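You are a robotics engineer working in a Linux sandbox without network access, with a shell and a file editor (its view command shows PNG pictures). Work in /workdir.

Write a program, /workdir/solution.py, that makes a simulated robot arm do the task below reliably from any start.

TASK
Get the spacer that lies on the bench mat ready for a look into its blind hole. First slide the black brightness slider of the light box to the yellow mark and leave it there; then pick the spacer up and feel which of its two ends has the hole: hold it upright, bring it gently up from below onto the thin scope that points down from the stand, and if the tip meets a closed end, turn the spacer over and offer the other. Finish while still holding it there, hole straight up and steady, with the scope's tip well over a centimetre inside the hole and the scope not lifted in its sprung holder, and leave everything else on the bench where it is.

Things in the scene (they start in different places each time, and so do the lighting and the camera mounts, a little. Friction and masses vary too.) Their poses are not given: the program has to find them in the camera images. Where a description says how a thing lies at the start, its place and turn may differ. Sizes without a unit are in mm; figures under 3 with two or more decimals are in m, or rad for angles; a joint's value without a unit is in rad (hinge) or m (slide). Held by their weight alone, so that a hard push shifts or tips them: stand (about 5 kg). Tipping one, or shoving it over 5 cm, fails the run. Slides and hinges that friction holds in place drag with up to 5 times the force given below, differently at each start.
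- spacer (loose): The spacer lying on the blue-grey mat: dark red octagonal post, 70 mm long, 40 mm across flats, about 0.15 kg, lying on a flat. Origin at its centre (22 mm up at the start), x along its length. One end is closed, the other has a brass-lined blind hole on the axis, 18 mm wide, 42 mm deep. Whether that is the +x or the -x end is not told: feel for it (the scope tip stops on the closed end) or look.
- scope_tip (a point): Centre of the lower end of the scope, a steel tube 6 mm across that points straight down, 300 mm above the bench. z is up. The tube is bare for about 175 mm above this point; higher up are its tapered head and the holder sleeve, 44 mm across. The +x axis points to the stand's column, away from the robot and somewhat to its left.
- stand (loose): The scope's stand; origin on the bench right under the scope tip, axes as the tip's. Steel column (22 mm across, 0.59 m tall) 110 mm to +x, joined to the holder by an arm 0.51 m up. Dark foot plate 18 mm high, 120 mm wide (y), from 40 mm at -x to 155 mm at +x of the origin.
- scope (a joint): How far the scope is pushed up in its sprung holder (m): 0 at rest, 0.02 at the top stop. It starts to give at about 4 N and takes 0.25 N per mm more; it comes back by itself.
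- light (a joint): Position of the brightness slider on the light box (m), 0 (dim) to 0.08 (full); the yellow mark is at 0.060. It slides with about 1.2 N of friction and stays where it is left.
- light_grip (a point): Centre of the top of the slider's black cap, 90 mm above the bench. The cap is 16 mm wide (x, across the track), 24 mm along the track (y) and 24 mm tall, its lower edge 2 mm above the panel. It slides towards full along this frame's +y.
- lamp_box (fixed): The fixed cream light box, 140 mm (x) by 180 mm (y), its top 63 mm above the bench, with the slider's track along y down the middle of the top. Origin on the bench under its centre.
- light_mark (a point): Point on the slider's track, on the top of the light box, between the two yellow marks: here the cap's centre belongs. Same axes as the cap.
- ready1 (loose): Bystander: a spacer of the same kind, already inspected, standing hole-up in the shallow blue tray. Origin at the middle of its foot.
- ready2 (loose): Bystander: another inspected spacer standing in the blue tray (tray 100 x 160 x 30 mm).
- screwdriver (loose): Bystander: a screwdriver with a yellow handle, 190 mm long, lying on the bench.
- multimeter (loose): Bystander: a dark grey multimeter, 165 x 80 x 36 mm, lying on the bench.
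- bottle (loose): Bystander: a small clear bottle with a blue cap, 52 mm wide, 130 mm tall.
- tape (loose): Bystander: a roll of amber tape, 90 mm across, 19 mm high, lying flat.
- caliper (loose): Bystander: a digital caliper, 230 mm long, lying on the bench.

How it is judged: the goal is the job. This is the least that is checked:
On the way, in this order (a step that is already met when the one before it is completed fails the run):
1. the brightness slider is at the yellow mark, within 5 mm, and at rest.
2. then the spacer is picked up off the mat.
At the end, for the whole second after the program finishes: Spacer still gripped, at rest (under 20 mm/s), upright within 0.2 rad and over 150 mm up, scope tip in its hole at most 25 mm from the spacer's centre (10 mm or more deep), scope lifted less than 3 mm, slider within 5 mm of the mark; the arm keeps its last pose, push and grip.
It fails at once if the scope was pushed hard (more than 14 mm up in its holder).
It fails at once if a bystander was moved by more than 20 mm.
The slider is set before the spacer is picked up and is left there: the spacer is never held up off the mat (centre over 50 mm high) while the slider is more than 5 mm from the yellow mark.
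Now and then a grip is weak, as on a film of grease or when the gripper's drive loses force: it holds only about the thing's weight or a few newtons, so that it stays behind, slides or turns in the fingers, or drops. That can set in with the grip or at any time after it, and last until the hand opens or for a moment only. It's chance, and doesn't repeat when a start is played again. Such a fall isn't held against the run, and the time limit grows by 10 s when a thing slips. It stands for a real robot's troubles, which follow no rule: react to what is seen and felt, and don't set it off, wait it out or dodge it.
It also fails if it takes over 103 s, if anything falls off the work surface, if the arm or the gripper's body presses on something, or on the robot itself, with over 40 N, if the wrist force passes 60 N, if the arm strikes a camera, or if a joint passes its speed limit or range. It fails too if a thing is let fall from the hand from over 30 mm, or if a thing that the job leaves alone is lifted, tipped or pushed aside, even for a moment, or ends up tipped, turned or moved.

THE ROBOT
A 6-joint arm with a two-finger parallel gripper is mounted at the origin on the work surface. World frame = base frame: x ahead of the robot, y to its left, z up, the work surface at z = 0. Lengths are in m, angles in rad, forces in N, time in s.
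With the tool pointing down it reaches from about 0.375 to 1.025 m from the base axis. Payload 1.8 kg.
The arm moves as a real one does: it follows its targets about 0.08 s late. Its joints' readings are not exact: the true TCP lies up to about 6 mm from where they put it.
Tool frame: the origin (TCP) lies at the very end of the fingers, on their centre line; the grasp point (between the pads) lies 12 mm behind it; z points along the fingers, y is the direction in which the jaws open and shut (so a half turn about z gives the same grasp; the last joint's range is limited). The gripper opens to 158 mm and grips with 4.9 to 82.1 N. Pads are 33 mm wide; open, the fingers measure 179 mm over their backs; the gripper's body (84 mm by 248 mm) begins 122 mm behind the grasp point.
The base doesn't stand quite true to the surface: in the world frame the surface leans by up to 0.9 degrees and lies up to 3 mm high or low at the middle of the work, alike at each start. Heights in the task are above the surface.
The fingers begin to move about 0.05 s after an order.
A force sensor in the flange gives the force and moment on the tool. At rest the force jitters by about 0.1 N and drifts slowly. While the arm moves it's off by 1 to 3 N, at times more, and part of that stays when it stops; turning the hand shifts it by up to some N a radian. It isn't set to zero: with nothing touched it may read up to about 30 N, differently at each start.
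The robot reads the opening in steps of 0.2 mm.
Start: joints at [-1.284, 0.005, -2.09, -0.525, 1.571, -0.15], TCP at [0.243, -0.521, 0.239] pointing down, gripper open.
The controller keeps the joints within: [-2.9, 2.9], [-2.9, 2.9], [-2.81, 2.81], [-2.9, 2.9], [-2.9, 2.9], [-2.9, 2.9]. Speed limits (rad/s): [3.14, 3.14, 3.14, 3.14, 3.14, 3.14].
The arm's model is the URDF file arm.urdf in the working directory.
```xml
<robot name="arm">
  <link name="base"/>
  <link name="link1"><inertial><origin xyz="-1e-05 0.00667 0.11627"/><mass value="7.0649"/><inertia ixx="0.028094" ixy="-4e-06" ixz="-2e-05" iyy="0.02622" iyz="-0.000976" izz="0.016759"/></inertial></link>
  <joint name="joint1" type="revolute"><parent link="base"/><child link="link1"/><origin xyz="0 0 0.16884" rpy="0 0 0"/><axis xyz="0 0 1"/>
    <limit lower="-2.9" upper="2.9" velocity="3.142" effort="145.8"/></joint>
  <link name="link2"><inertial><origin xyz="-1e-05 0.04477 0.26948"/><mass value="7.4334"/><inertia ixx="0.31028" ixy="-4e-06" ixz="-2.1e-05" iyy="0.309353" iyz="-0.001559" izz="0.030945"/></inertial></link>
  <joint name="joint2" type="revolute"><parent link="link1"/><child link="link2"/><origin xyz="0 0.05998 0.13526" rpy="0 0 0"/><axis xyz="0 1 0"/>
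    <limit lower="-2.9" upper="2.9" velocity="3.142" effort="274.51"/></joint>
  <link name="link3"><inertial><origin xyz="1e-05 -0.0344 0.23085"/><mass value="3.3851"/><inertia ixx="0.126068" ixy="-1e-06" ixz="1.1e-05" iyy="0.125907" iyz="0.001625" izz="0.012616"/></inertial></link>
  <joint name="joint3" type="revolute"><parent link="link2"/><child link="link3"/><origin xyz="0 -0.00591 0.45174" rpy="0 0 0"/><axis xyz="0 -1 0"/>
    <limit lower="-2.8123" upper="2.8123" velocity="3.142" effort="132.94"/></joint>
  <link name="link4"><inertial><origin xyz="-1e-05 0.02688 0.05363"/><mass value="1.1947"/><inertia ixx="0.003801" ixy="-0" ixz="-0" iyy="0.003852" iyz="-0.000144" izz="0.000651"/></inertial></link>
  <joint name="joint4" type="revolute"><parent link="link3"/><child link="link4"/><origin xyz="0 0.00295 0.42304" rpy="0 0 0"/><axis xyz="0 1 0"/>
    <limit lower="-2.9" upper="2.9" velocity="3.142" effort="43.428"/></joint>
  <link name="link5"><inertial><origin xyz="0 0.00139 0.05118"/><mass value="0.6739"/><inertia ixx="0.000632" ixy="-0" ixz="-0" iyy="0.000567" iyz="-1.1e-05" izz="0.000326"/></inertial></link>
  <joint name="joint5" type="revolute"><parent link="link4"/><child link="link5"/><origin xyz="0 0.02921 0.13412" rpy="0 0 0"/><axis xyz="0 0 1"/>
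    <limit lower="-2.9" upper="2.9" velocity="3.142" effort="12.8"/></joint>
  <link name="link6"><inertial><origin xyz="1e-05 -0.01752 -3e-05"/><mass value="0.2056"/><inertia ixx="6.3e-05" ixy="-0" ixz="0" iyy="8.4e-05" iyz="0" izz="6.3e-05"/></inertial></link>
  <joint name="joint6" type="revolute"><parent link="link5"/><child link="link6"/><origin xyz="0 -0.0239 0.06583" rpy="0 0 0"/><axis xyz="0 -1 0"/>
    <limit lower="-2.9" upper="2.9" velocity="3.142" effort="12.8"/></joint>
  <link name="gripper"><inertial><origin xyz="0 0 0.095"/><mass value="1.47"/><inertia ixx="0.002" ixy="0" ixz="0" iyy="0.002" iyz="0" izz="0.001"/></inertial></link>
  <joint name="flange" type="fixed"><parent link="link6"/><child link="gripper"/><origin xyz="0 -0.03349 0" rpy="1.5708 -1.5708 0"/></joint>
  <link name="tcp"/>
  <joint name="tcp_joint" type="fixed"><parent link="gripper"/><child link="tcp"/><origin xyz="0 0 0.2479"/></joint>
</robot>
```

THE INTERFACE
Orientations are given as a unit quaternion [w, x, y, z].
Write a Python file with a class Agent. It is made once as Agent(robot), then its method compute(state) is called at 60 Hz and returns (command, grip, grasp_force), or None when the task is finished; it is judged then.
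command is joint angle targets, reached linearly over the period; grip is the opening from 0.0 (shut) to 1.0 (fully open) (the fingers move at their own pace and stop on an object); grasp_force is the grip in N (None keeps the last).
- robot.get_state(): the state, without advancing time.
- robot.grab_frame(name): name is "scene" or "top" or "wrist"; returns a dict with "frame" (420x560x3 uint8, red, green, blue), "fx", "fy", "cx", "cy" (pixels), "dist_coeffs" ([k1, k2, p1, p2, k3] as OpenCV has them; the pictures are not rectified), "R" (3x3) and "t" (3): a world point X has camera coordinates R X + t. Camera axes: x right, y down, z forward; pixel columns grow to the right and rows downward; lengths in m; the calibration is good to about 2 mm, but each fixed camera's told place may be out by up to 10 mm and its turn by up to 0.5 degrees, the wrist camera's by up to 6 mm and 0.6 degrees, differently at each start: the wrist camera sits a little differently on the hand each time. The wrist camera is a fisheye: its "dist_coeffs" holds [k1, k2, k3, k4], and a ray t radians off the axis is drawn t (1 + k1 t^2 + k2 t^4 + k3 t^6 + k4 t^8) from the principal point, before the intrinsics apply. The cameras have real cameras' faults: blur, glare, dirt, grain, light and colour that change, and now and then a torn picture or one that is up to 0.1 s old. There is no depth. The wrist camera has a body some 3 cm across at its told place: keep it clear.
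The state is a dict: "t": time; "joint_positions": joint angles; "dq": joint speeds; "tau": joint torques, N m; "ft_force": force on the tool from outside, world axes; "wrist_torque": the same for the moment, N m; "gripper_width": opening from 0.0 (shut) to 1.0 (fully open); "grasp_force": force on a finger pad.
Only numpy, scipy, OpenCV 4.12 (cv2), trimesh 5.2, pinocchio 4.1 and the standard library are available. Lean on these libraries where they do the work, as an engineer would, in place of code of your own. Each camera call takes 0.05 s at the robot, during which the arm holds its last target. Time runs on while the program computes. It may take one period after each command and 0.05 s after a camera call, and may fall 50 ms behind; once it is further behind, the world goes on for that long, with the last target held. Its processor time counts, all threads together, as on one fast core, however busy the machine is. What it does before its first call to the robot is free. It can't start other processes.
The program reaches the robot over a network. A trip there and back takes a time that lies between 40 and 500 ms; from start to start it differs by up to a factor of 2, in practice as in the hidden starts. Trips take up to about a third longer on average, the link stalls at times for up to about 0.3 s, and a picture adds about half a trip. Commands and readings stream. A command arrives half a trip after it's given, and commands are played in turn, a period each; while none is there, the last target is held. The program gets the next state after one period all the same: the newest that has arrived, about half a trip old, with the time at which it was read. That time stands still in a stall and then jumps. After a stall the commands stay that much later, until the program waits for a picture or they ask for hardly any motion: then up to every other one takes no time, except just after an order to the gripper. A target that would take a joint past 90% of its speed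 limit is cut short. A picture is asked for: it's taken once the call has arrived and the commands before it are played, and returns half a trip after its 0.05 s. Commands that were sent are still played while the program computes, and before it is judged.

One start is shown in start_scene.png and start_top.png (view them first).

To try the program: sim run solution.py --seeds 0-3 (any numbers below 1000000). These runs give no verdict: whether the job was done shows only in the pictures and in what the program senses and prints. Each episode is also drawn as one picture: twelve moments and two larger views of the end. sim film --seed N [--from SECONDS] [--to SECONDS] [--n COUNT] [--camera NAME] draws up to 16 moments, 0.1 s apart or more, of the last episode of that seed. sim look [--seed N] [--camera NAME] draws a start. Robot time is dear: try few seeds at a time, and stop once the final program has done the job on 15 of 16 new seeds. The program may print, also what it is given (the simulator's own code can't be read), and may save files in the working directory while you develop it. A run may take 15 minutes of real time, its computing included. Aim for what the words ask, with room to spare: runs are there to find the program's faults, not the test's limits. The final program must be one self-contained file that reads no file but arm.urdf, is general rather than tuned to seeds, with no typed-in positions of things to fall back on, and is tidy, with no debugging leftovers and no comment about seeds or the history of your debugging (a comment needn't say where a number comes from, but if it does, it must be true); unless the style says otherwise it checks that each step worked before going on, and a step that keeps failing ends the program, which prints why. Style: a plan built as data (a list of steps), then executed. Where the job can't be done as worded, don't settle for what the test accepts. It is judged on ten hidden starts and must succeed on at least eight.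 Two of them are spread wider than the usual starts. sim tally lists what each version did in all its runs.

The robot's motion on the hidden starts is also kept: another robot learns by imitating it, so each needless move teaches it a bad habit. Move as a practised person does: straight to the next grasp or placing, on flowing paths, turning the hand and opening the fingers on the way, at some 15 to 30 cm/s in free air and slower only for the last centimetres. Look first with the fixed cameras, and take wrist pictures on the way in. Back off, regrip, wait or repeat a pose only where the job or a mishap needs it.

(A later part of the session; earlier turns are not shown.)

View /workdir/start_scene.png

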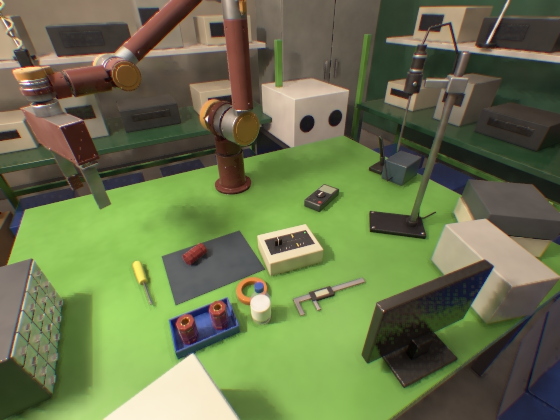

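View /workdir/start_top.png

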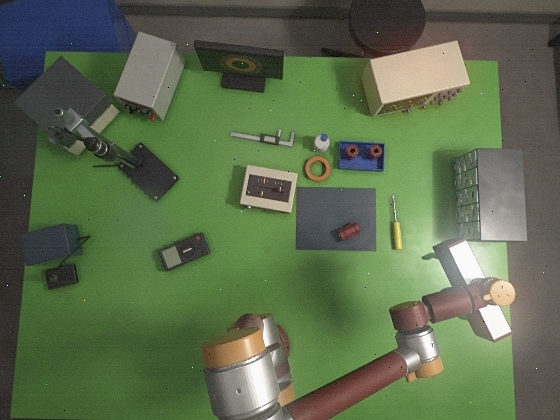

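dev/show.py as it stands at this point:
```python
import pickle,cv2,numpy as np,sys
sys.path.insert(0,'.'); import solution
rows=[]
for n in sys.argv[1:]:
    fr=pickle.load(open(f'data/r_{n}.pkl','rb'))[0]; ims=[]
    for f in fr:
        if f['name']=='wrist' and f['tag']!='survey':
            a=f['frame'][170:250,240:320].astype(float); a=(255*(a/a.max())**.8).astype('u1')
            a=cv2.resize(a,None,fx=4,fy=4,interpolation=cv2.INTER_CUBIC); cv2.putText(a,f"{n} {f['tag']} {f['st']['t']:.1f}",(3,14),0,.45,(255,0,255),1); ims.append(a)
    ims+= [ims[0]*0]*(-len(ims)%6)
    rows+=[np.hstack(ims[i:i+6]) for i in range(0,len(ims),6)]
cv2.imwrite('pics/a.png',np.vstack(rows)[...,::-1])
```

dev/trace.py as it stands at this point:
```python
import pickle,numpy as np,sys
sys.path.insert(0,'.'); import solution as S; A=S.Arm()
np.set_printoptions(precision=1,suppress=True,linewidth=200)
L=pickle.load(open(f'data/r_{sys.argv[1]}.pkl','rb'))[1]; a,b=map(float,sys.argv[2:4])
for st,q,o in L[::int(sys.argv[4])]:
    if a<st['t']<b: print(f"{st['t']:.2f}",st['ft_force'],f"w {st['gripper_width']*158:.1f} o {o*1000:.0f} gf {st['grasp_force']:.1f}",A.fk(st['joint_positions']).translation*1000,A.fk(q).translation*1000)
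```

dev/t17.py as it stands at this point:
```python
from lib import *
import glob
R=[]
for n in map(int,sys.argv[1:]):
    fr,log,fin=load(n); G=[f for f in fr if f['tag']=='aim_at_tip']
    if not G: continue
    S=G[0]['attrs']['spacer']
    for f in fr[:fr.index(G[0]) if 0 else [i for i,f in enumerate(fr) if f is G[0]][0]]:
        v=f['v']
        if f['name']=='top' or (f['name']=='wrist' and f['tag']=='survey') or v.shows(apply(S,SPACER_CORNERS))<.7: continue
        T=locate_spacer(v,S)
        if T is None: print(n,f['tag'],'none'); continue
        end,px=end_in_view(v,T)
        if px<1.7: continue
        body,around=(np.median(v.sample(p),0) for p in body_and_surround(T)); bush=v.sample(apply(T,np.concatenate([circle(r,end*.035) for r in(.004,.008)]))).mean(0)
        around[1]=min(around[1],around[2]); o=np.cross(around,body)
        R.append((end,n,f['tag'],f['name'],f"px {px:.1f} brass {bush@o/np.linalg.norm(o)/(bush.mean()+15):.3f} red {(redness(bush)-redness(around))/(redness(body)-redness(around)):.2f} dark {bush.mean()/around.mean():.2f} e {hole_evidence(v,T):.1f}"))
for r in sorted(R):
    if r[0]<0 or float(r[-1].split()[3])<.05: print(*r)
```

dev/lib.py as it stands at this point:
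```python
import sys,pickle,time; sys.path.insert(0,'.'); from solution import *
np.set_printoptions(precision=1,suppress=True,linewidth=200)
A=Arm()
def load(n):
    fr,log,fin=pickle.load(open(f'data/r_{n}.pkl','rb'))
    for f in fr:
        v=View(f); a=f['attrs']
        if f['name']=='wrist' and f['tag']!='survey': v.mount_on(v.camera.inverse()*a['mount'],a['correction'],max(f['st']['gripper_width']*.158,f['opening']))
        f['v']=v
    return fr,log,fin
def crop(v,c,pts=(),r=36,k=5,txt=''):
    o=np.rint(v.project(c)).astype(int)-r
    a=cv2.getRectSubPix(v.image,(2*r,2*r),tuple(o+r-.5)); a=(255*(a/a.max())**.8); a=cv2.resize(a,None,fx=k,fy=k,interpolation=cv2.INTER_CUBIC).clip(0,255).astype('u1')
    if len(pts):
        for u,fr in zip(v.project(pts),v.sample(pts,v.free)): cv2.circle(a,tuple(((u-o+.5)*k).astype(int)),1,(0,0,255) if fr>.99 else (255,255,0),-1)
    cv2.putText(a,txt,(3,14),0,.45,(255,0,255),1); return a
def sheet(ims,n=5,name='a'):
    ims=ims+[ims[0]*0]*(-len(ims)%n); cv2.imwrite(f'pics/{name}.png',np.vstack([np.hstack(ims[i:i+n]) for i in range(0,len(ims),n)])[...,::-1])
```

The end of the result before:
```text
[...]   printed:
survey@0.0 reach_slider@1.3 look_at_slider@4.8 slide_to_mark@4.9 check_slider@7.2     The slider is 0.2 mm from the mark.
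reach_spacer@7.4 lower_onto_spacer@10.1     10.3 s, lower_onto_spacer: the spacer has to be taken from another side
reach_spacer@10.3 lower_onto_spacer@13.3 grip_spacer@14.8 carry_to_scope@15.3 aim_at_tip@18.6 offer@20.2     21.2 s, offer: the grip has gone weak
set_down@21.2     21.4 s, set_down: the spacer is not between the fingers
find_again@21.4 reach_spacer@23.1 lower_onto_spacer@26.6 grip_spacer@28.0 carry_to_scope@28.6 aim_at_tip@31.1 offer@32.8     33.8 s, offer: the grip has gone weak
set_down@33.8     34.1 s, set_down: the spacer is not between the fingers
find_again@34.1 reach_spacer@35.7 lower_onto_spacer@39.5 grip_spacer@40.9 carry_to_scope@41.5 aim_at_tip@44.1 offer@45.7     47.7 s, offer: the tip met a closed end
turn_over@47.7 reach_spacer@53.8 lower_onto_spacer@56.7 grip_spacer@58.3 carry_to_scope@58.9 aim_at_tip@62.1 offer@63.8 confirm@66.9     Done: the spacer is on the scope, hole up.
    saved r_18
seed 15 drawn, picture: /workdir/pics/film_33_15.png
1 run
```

```bash
cd /workdir; python3 dev/show.py 15 18; python3 dev/trace.py 15 17 19.6 8; python3 dev/t17.py 18 16 17;  sim film --seed 15 --from 20 --to 42 --n 16
```

View /workdir/pics/a.png

```text
17.01 [ 4.6  6.9 -3.1] w 39.8 o 0 gf 50.0 [661.5 194.4 249.7] [655.5 197.1 251.6]
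17.10 [ 5.2  6.9 -3.5] w 39.8 o 0 gf 50.0 [660.6 194.6 249.9] [653.9 197.9 252.3]
17.28 [ 4.3  6.8 -3.3] w 39.8 o 0 gf 50.0 [654.9 197.3 251.2] [652.4 198.6 253.2]
17.38 [ 4.2  7.7 -2.6] w 39.8 o 0 gf 50.0 [653.5 198.1 252.2] [651.1 199.3 255.6]
17.52 [ 4.8  7.  -2.9] w 39.8 o 0 gf 50.0 [652.6 198.3 252.7] [651.1 199.3 258.5]
17.68 [ 4.1  6.7 -3.1] w 39.8 o 0 gf 50.0 [651.8 199.1 255.6] [651.1 199.3 261.3]
17.81 [ 4.   6.6 -2.8] w 39.8 o 0 gf 50.0 [651.1 199.2 258. ] [651.1 199.3 264.2]
17.95 [ 4.2  7.2 -2.7] w 39.8 o 0 gf 50.0 [649.2 199.6 258.9] [651.1 199.3 266.1]
18.07 [ 4.1  7.2 -2.8] w 39.8 o 0 gf 50.0 [650.  199.5 262.6] [651.1 199.3 267.3]
18.22 [ 5.   7.1 -4.1] w 39.8 o 0 gf 50.0 [650.4 199.3 265.3] [651.1 199.3 270.1]
18.31 [ 4.7  7.7 -5.5] w 39.8 o 0 gf 50.0 [650.  199.3 265.3] [651.1 199.3 272.7]
18.46 [ 4.7  7.1 -7.8] w 39.8 o 0 gf 50.0 [649.2 199.1 266.6] [651.1 199.3 273. ]
18.60 [ 3.6  6.8 -7.8] w 39.8 o 0 gf 50.0 [649.3 199.1 270. ] [651.1 199.3 273. ]
18.73 [ 3.8  6.9 -8.1] w 39.8 o 0 gf 50.0 [649.8 199.1 271.6] [651.1 199.3 273. ]
18.87 [ 3.6  6.9 -8.3] w 39.8 o 0 gf 50.0 [650.1 199.2 271.9] [651.1 199.3 272.5]
18.99 [ 3.8  7.  -8.5] w 39.8 o 0 gf 50.0 [650.4 199.3 272.4] [651.1 199.3 267.9]
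19.14 [ 3.4  6.9 -8.2] w 39.8 o 0 gf 50.0 [650.6 199.3 272.5] [651.1 199.3 258.6]
19.27 [ 2.5  6.9 -8.8] w 39.8 o 0 gf 50.0 [651.3 199.3 272.4] [651.1 199.3 248. ]
19.40 [ 6.2  6.5 -5.4] w 39.8 o 0 gf 50.0 [654.4 198.9 266.4] [650.9 199.1 237.6]
19.51 [ 4.6  7.7 -1.8] w 39.8 o 0 gf 50.0 [654.6 199.7 257.8] [648.5 195.  229.3]
17 survey none
17 lower_onto_spacer none
-1.0 16 check_slider wrist px 4.9 brass -0.043 red 0.95 dark 0.65 e 3.9
-1.0 16 look_at_slider wrist px 4.3 brass -0.046 red 0.88 dark 0.66 e 3.3
-1.0 18 lower_onto_spacer wrist px 4.7 brass -0.028 red 0.69 dark 0.55 e 3.7
-1.0 18 survey scene px 4.7 brass 0.026 red 0.74 dark 0.73 e -0.9
1.0 18 reach_slider wrist px 2.1 brass -0.043 red 0.21 dark 0.40 e -1.1
picture: /workdir/pics/part_0_15.png
```

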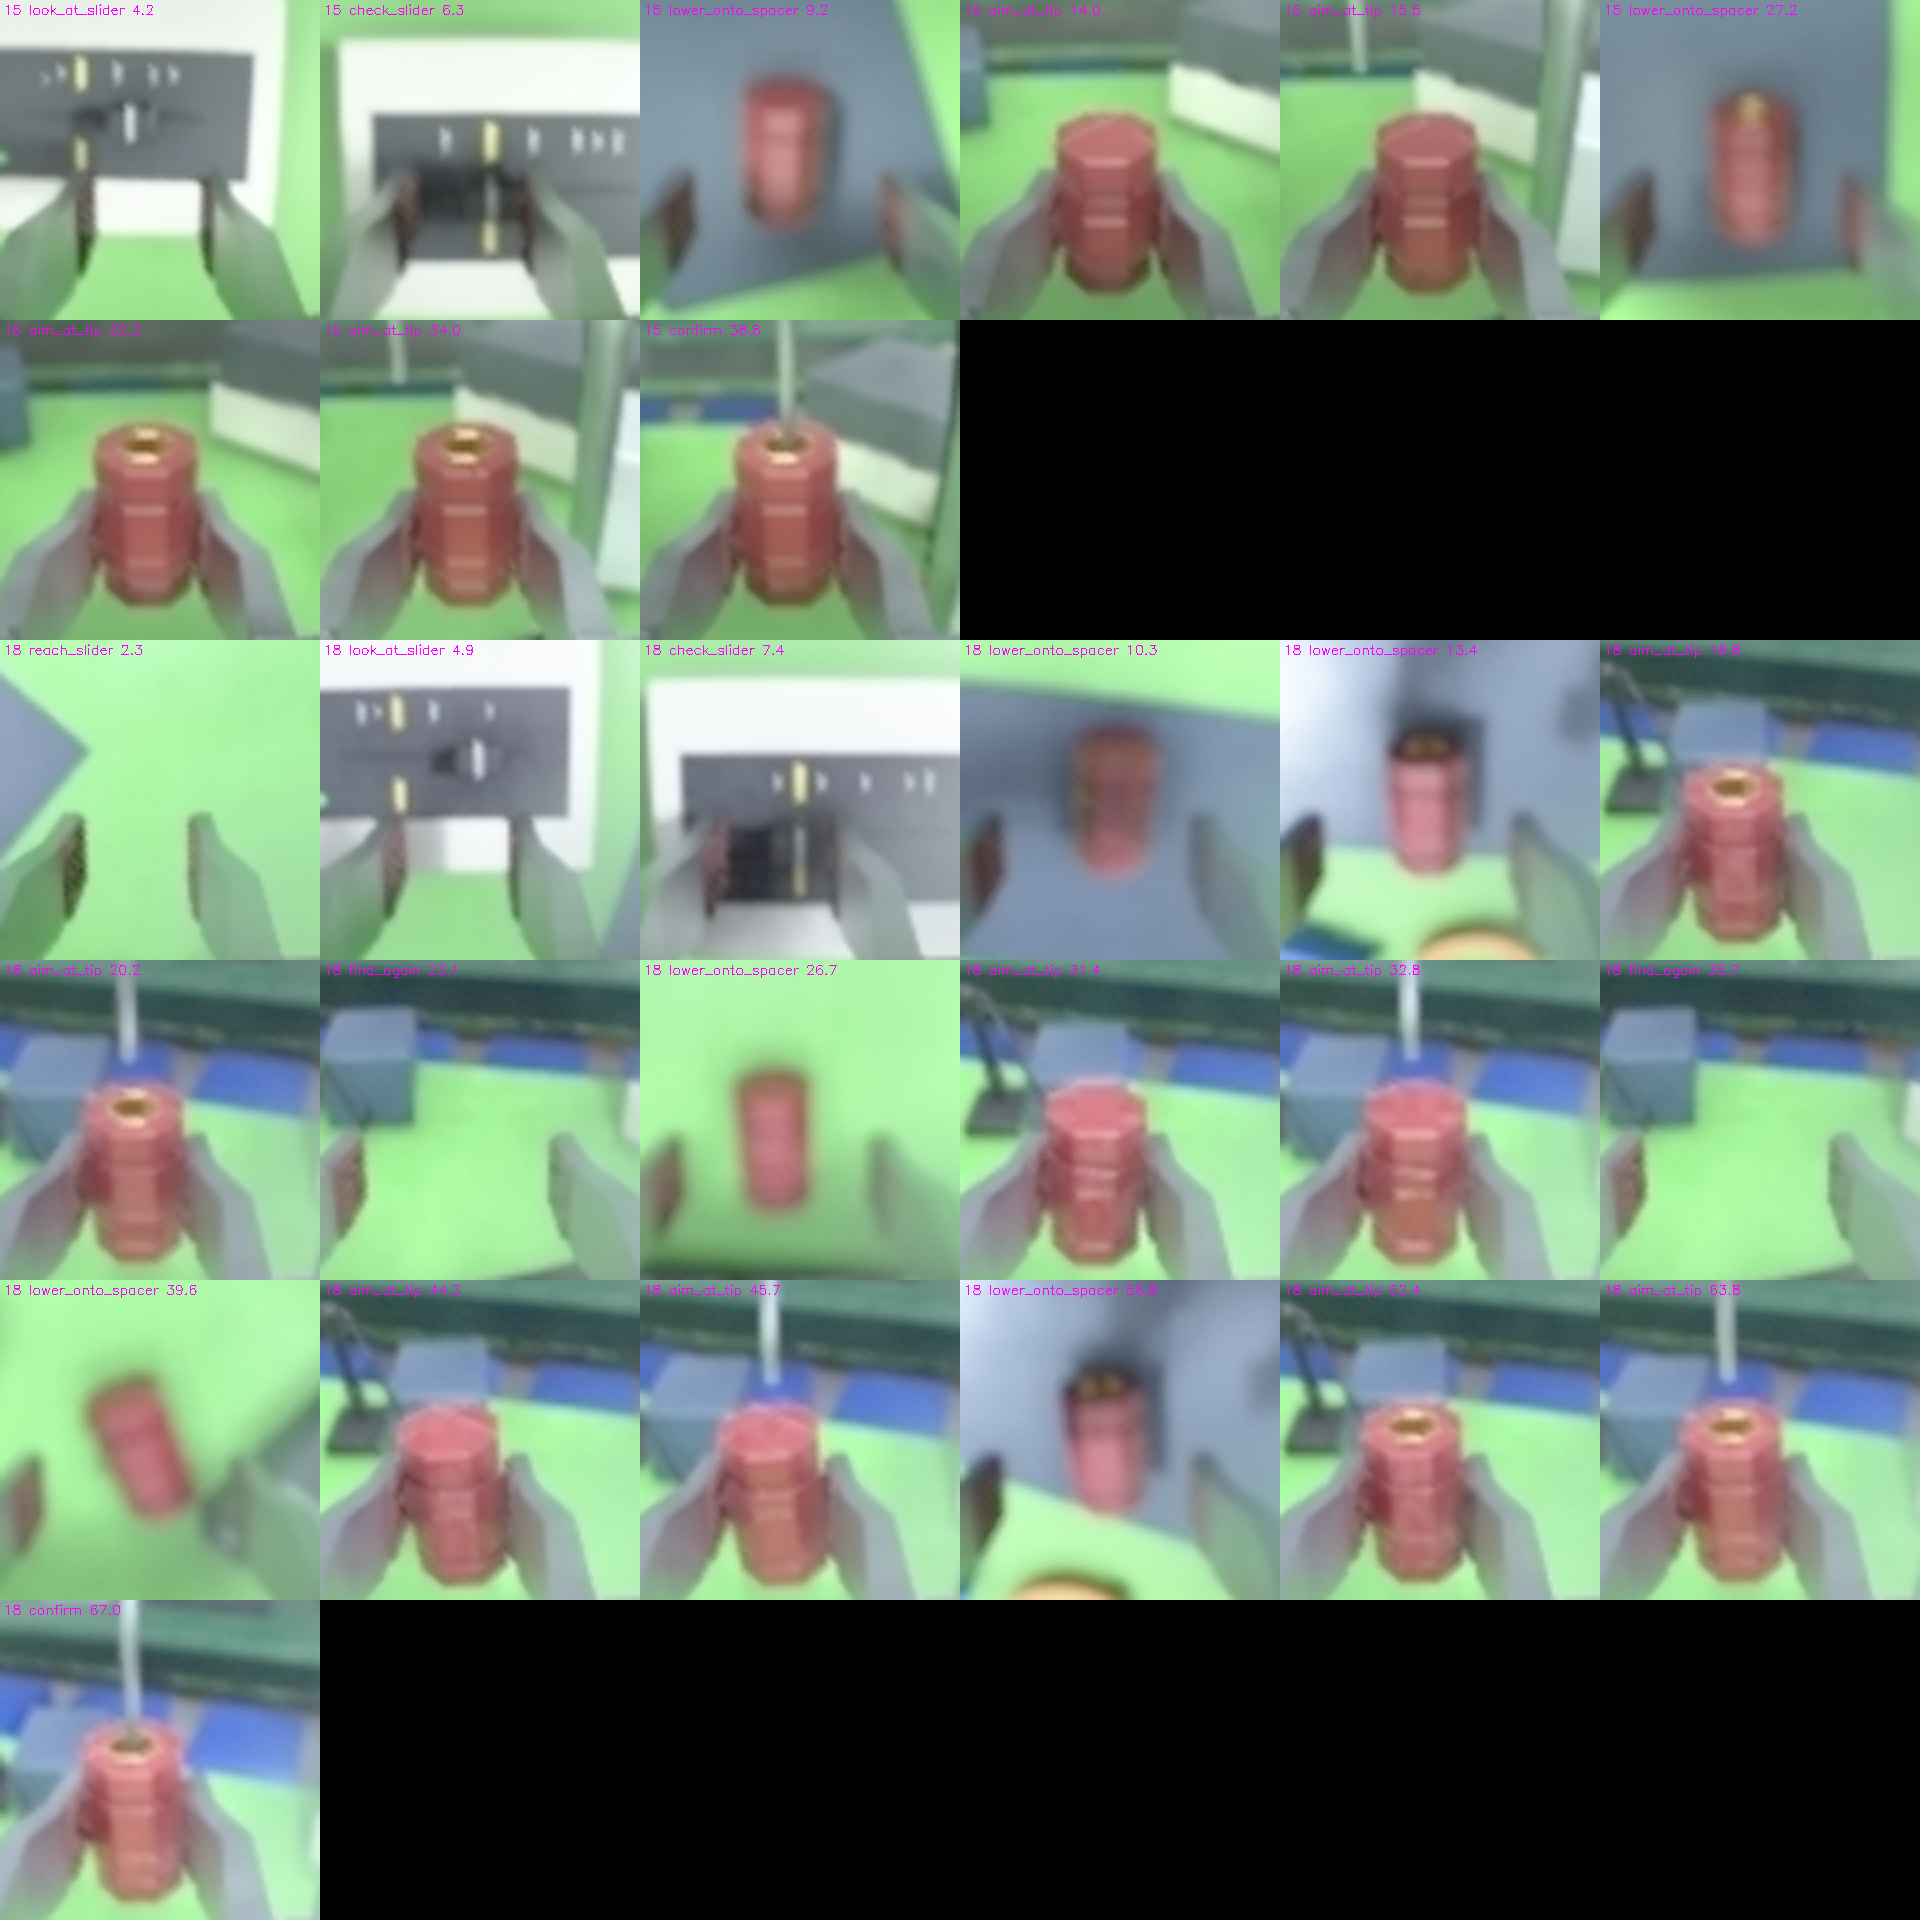

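```bash
cd /workdir; cat > dev/t18.py <<'E'
from lib import *
for n in map(int,sys.argv[1:]):
    fr,log,fin=load(n); G=[f for f in fr if f['tag']=='aim_at_tip']
    if len(G)<2: continue
    st=fin['stand']; g=apply(st,[0,0,.3]); t1,c1=locate_scope([G[0]['v']],g,.035); t2,c2=locate_scope([G[0]['v'],G[1]['v']],t1,.035)
    print(n,'coarse',(g-t2)[:2]*1000,'first',(t1-t2)[:2]*1000,'clar %.2f %.2f'%(c1,c2),t2*1000,round(azimuth(st.rotation[:,0]),2))
E
python3 dev/t18.py `seq 0 18`
cat > dev/t17.py <<'E'
from lib import *
R=[]
for n in map(int,sys.argv[1:]):
    fr,log,fin=load(n)
    start=0
    for k,g in enumerate(fr):
        if g['tag']!='aim_at_tip' or fr[k-1]['tag']=='aim_at_tip': continue
        S=g['attrs']['spacer']; hole=locate_held(g['v'],g['v'].hand*g['attrs']['held'])[1] or n in(11,12)
        for f in (fr[:k] if start==0 else fr[k-1:k]):
            v=f['v']
            if f['name']=='top' or (f['name']=='wrist' and f['tag']=='survey') or v.shows(apply(S,SPACER_CORNERS))<.7: continue
            T=locate_spacer(v,S)
            if T is None: continue
            end,px=end_in_view(v,T)
            if px<1.7: continue
            body,around=(np.median(v.sample(p),0) for p in body_and_surround(T)); bush=v.sample(apply(T,np.concatenate([circle(r,end*.035) for r in(.004,.008)]))).mean(0)
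            gr=greenness(around); around[1]=min(around[1],around[2]); o=np.cross(around,body); o/=np.linalg.norm(o); br=lambda c:c@o/(c.mean()+15)
            eye=apply(T.inverse(),v.eye); side=np.cross([1,0,0],eye); side/=np.linalg.norm(side)
            fl=v.sample(apply(T,[[end*.035,0,0]+side*r for r in(-.019,-.016,.016,.019)])).mean(0)
            R.append((end*(1 if hole else -1),round(br(bush),3),f"flank {br(fl):.3f} diff {br(bush)-br(fl):.3f} green {gr:.2f} px {px:.1f} e {end*hole_evidence(v,T):.1f}",n,f['tag'],f['name']))
        start=k
for r in sorted(R): print(*r)
E
python3 dev/t17.py `seq 0 18`
```

```text
0 coarse [2.  3.7] first [2.  3.7] clar 0.42 0.42 [614.9 184.3 300. ] 0.39
1 coarse [-10.7   9.7] first [1.7 6.1] clar 0.43 0.28 [445.7 339.7 300. ] 0.92
2 coarse [ 2.4 -6.1] first [-2.1 -3.2] clar 0.26 0.28 [457.  175.4 300. ] 0.79
3 coarse [10.8  3.3] first [1.1 5.2] clar 0.45 0.41 [429.4 338.  300. ] 0.52
4 coarse [-4.3  4.3] first [1.  1.8] clar 0.24 0.22 [484.5 262.  300. ] 0.52
5 coarse [-6.6 -0.6] first [-0.4 -2.1] clar 0.51 0.42 [551.8 346.9 300. ] 0.52
7 coarse [4.4 7.6] first [3.2 8.2] clar 0.27 0.26 [624.9 211.7 300. ] 0.79
8 coarse [-1.   9.6] first [3.9 7.7] clar 0.42 0.40 [561.2 256.7 300. ] 0.52
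9 coarse [-17.6  -3.5] first [ -6.2 -10.4] clar 0.51 0.41 [617.8 204.8 300. ] 0.52
10 coarse [0.  2.1] first [0.8 1.7] clar 0.35 0.34 [570.2 214.1 300. ] 0.52
11 coarse [-7.1 -6.9] first [-2.4 -8.2] clar 0.32 0.27 [506.5 341.8 300. ] 0.65
12 coarse [-7.9 -7.1] first [-3.3 -8.4] clar 0.34 0.31 [507.3 342.1 300. ] 0.65
13 coarse [0.1 2.4] first [0.9 1.9] clar 0.36 0.35 [570.1 213.9 300. ] 0.52
14 coarse [ 1.5 -3.6] first [-0.5 -3.3] clar 0.35 0.36 [502.9 372.9 300. ] 0.79
15 coarse [-0.8  4.9] first [ 25.6 -12.5] clar 0.34 0.30 [651.  201.3 300. ] 0.52
16 coarse [ 5.8 11.3] first [ 5.3 11.5] clar 0.22 0.22 [629.4 214.9 300. ] 0.52
17 coarse [-11.7  15.1] first [ 3.3 11.4] clar 0.42 0.33 [506.  369.2 300. ] 0.79
18 coarse [-2.8  3.5] first [-0.2  3.1] clar 0.52 0.49 [558.  382.7 300. ] 0.52
-1.0 -0.064 flank -0.092 diff 0.028 green -0.00 px 2.7 e -1.7 11 survey scene
-1.0 -0.059 flank -0.099 diff 0.040 green -0.00 px 2.7 e -1.7 12 survey scene
-1.0 -0.057 flank -0.026 diff -0.030 green 0.03 px 4.1 e -3.1 10 look_at_slider wrist
-1.0 -0.047 flank -0.027 diff -0.020 green 0.04 px 4.2 e -3.2 13 look_at_slider wrist
-1.0 -0.046 flank -0.034 diff -0.012 green 0.05 px 4.3 e -3.3 16 look_at_slider wrist
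-1.0 -0.043 flank -0.035 diff -0.008 green 0.06 px 4.9 e -3.9 16 check_slider wrist
-1.0 -0.04 flank -0.022 diff -0.018 green 0.02 px 4.7 e -3.7 15 lower_onto_spacer wrist
-1.0 -0.034 flank -0.006 diff -0.028 green -0.02 px 4.5 e -3.5 4 grasp_spacer wrist
-1.0 -0.03 flank -0.042 diff 0.011 green 0.09 px 5.2 e -4.0 1 grasp_spacer wrist
-1.0 -0.029 flank -0.022 diff -0.008 green 0.07 px 2.7 e -1.2 9 look_at_slider wrist
-1.0 -0.028 flank -0.028 diff -0.001 green -0.01 px 4.7 e -3.7 18 lower_onto_spacer wrist
-1.0 -0.027 flank -0.018 diff -0.010 green -0.01 px 3.0 e -2.0 14 look_at_slider wrist
-1.0 -0.02 flank -0.016 diff -0.004 green 0.05 px 5.0 e -4.0 3 slide_to_mark wrist
-1.0 -0.02 flank -0.017 diff -0.003 green 0.04 px 5.0 e -4.0 3 slide_to_mark wrist
-1.0 -0.018 flank -0.009 diff -0.009 green 0.03 px 4.2 e -3.2 3 look_at_slider wrist
-1.0 -0.009 flank -0.022 diff 0.013 green -0.00 px 4.3 e -2.5 14 survey scene
-1.0 -0.003 flank 0.007 diff -0.010 green -0.02 px 2.9 e -1.1 7 reach_slider wrist
-1.0 -0.0 flank 0.002 diff -0.002 green 0.05 px 3.1 e -0.9 9 check_slider wrist
-1.0 0.026 flank 0.030 diff -0.004 green 0.03 px 4.7 e 0.9 18 survey scene
-1.0 0.214 flank 0.313 diff -0.099 green 0.45 px 5.0 e 4.0 18 lower_onto_spacer wrist
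-1.0 0.236 flank 0.315 diff -0.078 green 0.48 px 4.5 e 3.5 18 lower_onto_spacer wrist
1.0 -0.043 flank -0.036 diff -0.008 green -0.02 px 2.1 e -1.1 18 reach_slider wrist
1.0 -0.019 flank -0.040 diff 0.021 green 0.09 px 4.9 e -0.0 12 lower_onto_spacer wrist
1.0 -0.016 flank -0.031 diff 0.015 green 0.10 px 5.0 e -0.0 11 grasp_spacer wrist
1.0 -0.012 flank -0.031 diff 0.019 green 0.11 px 4.9 e -0.6 11 grasp_spacer wrist
1.0 0.002 flank -0.036 diff 0.038 green 0.06 px 5.1 e -1.7 11 grasp_spacer wrist
1.0 0.029 flank 0.022 diff 0.007 green 0.01 px 1.8 e 0.3 0 survey scene
1.0 0.044 flank -0.051 diff 0.094 green 0.06 px 5.0 e 3.1 1 grasp_spacer wrist
1.0 0.05 flank 0.031 diff 0.019 green 0.04 px 3.5 e 2.3 9 find_again wrist
1.0 0.055 flank -0.042 diff 0.097 green 0.07 px 5.1 e 4.0 7 grasp_spacer wrist
1.0 0.069 flank -0.005 diff 0.075 green 0.03 px 4.8 e 3.8 3 grasp_spacer wrist
1.0 0.069 flank 0.033 diff 0.036 green 0.05 px 3.7 e 2.7 9 find_again wrist
1.0 0.071 flank 0.010 diff 0.062 green -0.03 px 2.1 e 1.1 17 find_again wrist
1.0 0.074 flank -0.013 diff 0.087 green 0.04 px 3.2 e 2.2 12 look_at_slider wrist
1.0 0.074 flank -0.018 diff 0.092 green 0.02 px 4.8 e 3.8 0 slide_to_mark wrist
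1.0 0.075 flank -0.014 diff 0.089 green 0.05 px 4.8 e 3.8 0 slide_to_mark wrist
1.0 0.076 flank -0.047 diff 0.123 green 0.10 px 4.8 e 3.8 13 lower_onto_spacer wrist
1.0 0.077 flank 0.017 diff 0.060 green -0.02 px 1.9 e 0.9 4 look_at_slider wrist
1.0 0.086 flank -0.006 diff 0.092 green 0.05 px 4.1 e 3.1 0 grip_slider wrist
1.0 0.09 flank 0.005 diff 0.085 green 0.05 px 4.8 e 3.8 9 grasp_spacer wrist
1.0 0.093 flank -0.039 diff 0.132 green 0.06 px 5.1 e 4.0 0 grasp_spacer wrist
1.0 0.094 flank -0.020 diff 0.114 green -0.03 px 4.7 e 3.7 18 lower_onto_spacer wrist
1.0 0.094 flank 0.018 diff 0.075 green 0.06 px 4.8 e 3.8 9 grasp_spacer wrist
1.0 0.097 flank 0.003 diff 0.093 green -0.00 px 3.6 e 2.6 2 reach_slider wrist
1.0 0.105 flank 0.016 diff 0.088 green 0.05 px 4.9 e 3.9 9 grasp_spacer wrist
1.0 0.107 flank 0.028 diff 0.079 green 0.07 px 4.8 e 3.8 9 grasp_spacer wrist
1.0 0.108 flank 0.012 diff 0.095 green 0.03 px 4.5 e 3.5 5 grasp_spacer wrist
1.0 0.108 flank 0.026 diff 0.083 green 0.05 px 4.8 e 3.8 9 grasp_spacer wrist
1.0 0.109 flank 0.012 diff 0.096 green 0.03 px 3.3 e 2.3 11 look_at_slider wrist
1.0 0.123 flank -0.014 diff 0.137 green -0.04 px 4.7 e 3.7 18 lower_onto_spacer wrist
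1.0 0.131 flank 0.002 diff 0.128 green -0.00 px 5.0 e 4.0 14 lower_onto_spacer wrist
1.0 0.134 flank -0.008 diff 0.142 green -0.03 px 5.0 e 4.0 17 lower_onto_spacer wrist
1.0 0.136 flank -0.006 diff 0.142 green 0.00 px 4.7 e 3.7 2 grasp_spacer wrist
1.0 0.138 flank -0.013 diff 0.151 green 0.01 px 5.0 e 4.0 15 lower_onto_spacer wrist
1.0 0.139 flank -0.023 diff 0.162 green 0.07 px 4.9 e 3.9 10 grasp_spacer wrist
1.0 0.139 flank 0.012 diff 0.127 green 0.02 px 4.2 e 3.2 15 look_at_slider wrist
1.0 0.142 flank -0.080 diff 0.222 green -0.02 px 2.7 e 1.7 9 find_again scene
1.0 0.143 flank -0.012 diff 0.156 green -0.00 px 2.2 e 1.2 2 survey scene
1.0 0.152 flank -0.010 diff 0.162 green 0.03 px 4.8 e 3.8 8 grasp_spacer wrist
1.0 0.153 flank -0.080 diff 0.233 green -0.01 px 3.8 e 2.8 5 survey scene
1.0 0.153 flank 0.033 diff 0.119 green 0.09 px 4.8 e 3.8 8 survey scene
1.0 0.161 flank -0.060 diff 0.222 green -0.03 px 2.8 e 1.8 9 find_again scene
1.0 0.162 flank -0.072 diff 0.234 green -0.02 px 2.8 e 1.8 9 survey scene
1.0 0.167 flank -0.001 diff 0.169 green -0.04 px 4.9 e 3.9 4 grasp_spacer wrist
1.0 0.18 flank 0.001 diff 0.179 green 0.08 px 4.7 e 3.7 16 lower_onto_spacer wrist
1.0 0.223 flank -0.110 diff 0.332 green 0.07 px 2.4 e 1.4 17 find_again scene
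1.0 0.239 flank 0.059 diff 0.180 green -0.00 px 4.9 e 3.9 8 grasp_spacer wrist
1.0 0.299 flank 0.244 diff 0.055 green 0.06 px 4.5 e 3.5 10 grasp_spacer wrist
1.0 0.309 flank 0.222 diff 0.088 green 0.10 px 4.5 e 3.5 10 grasp_spacer wrist
1.0 0.354 flank 0.315 diff 0.039 green 0.05 px 4.7 e 3.7 10 grasp_spacer wrist
```

```bash
cd /workdir; cat > dev/t19.py <<'E'
from lib import *
ims=[]
for n in map(int,sys.argv[1:]):
    fr,log,fin=load(n); G=[f for f in fr if f['tag']=='aim_at_tip']; g=apply(fin['stand'],[0,0,.3])
    for f in G[:1]:
        v=f['v']; lat=np.arange(-.045,.045,.0004); tube,sl,left=scope_scores(v,g,lat)
        Z=np.arange(.27,-.06,-.0008); im=v.sample(g+Z[:,None,None]*UP+lat[None,:,None]*left).clip(0,255).astype('u1')
        pl=np.full((150,len(lat),3),255,'u1')
        for c,col in((tube.max(0),(255,0,0)),(sl,(0,0,255))): cv2.polylines(pl,[np.c_[np.arange(len(lat)),149-c*180].astype('i4')],False,col)
        cv2.putText(pl,str(n),(3,14),0,.5,(0,0,0)); ims.append(np.vstack([im,pl]))
sheet(ims,8)
E
python3 dev/t19.py 15 0 1 2 3 4 5 7 8 9 10 11 14 16 17 18
```

View /workdir/pics/a.png

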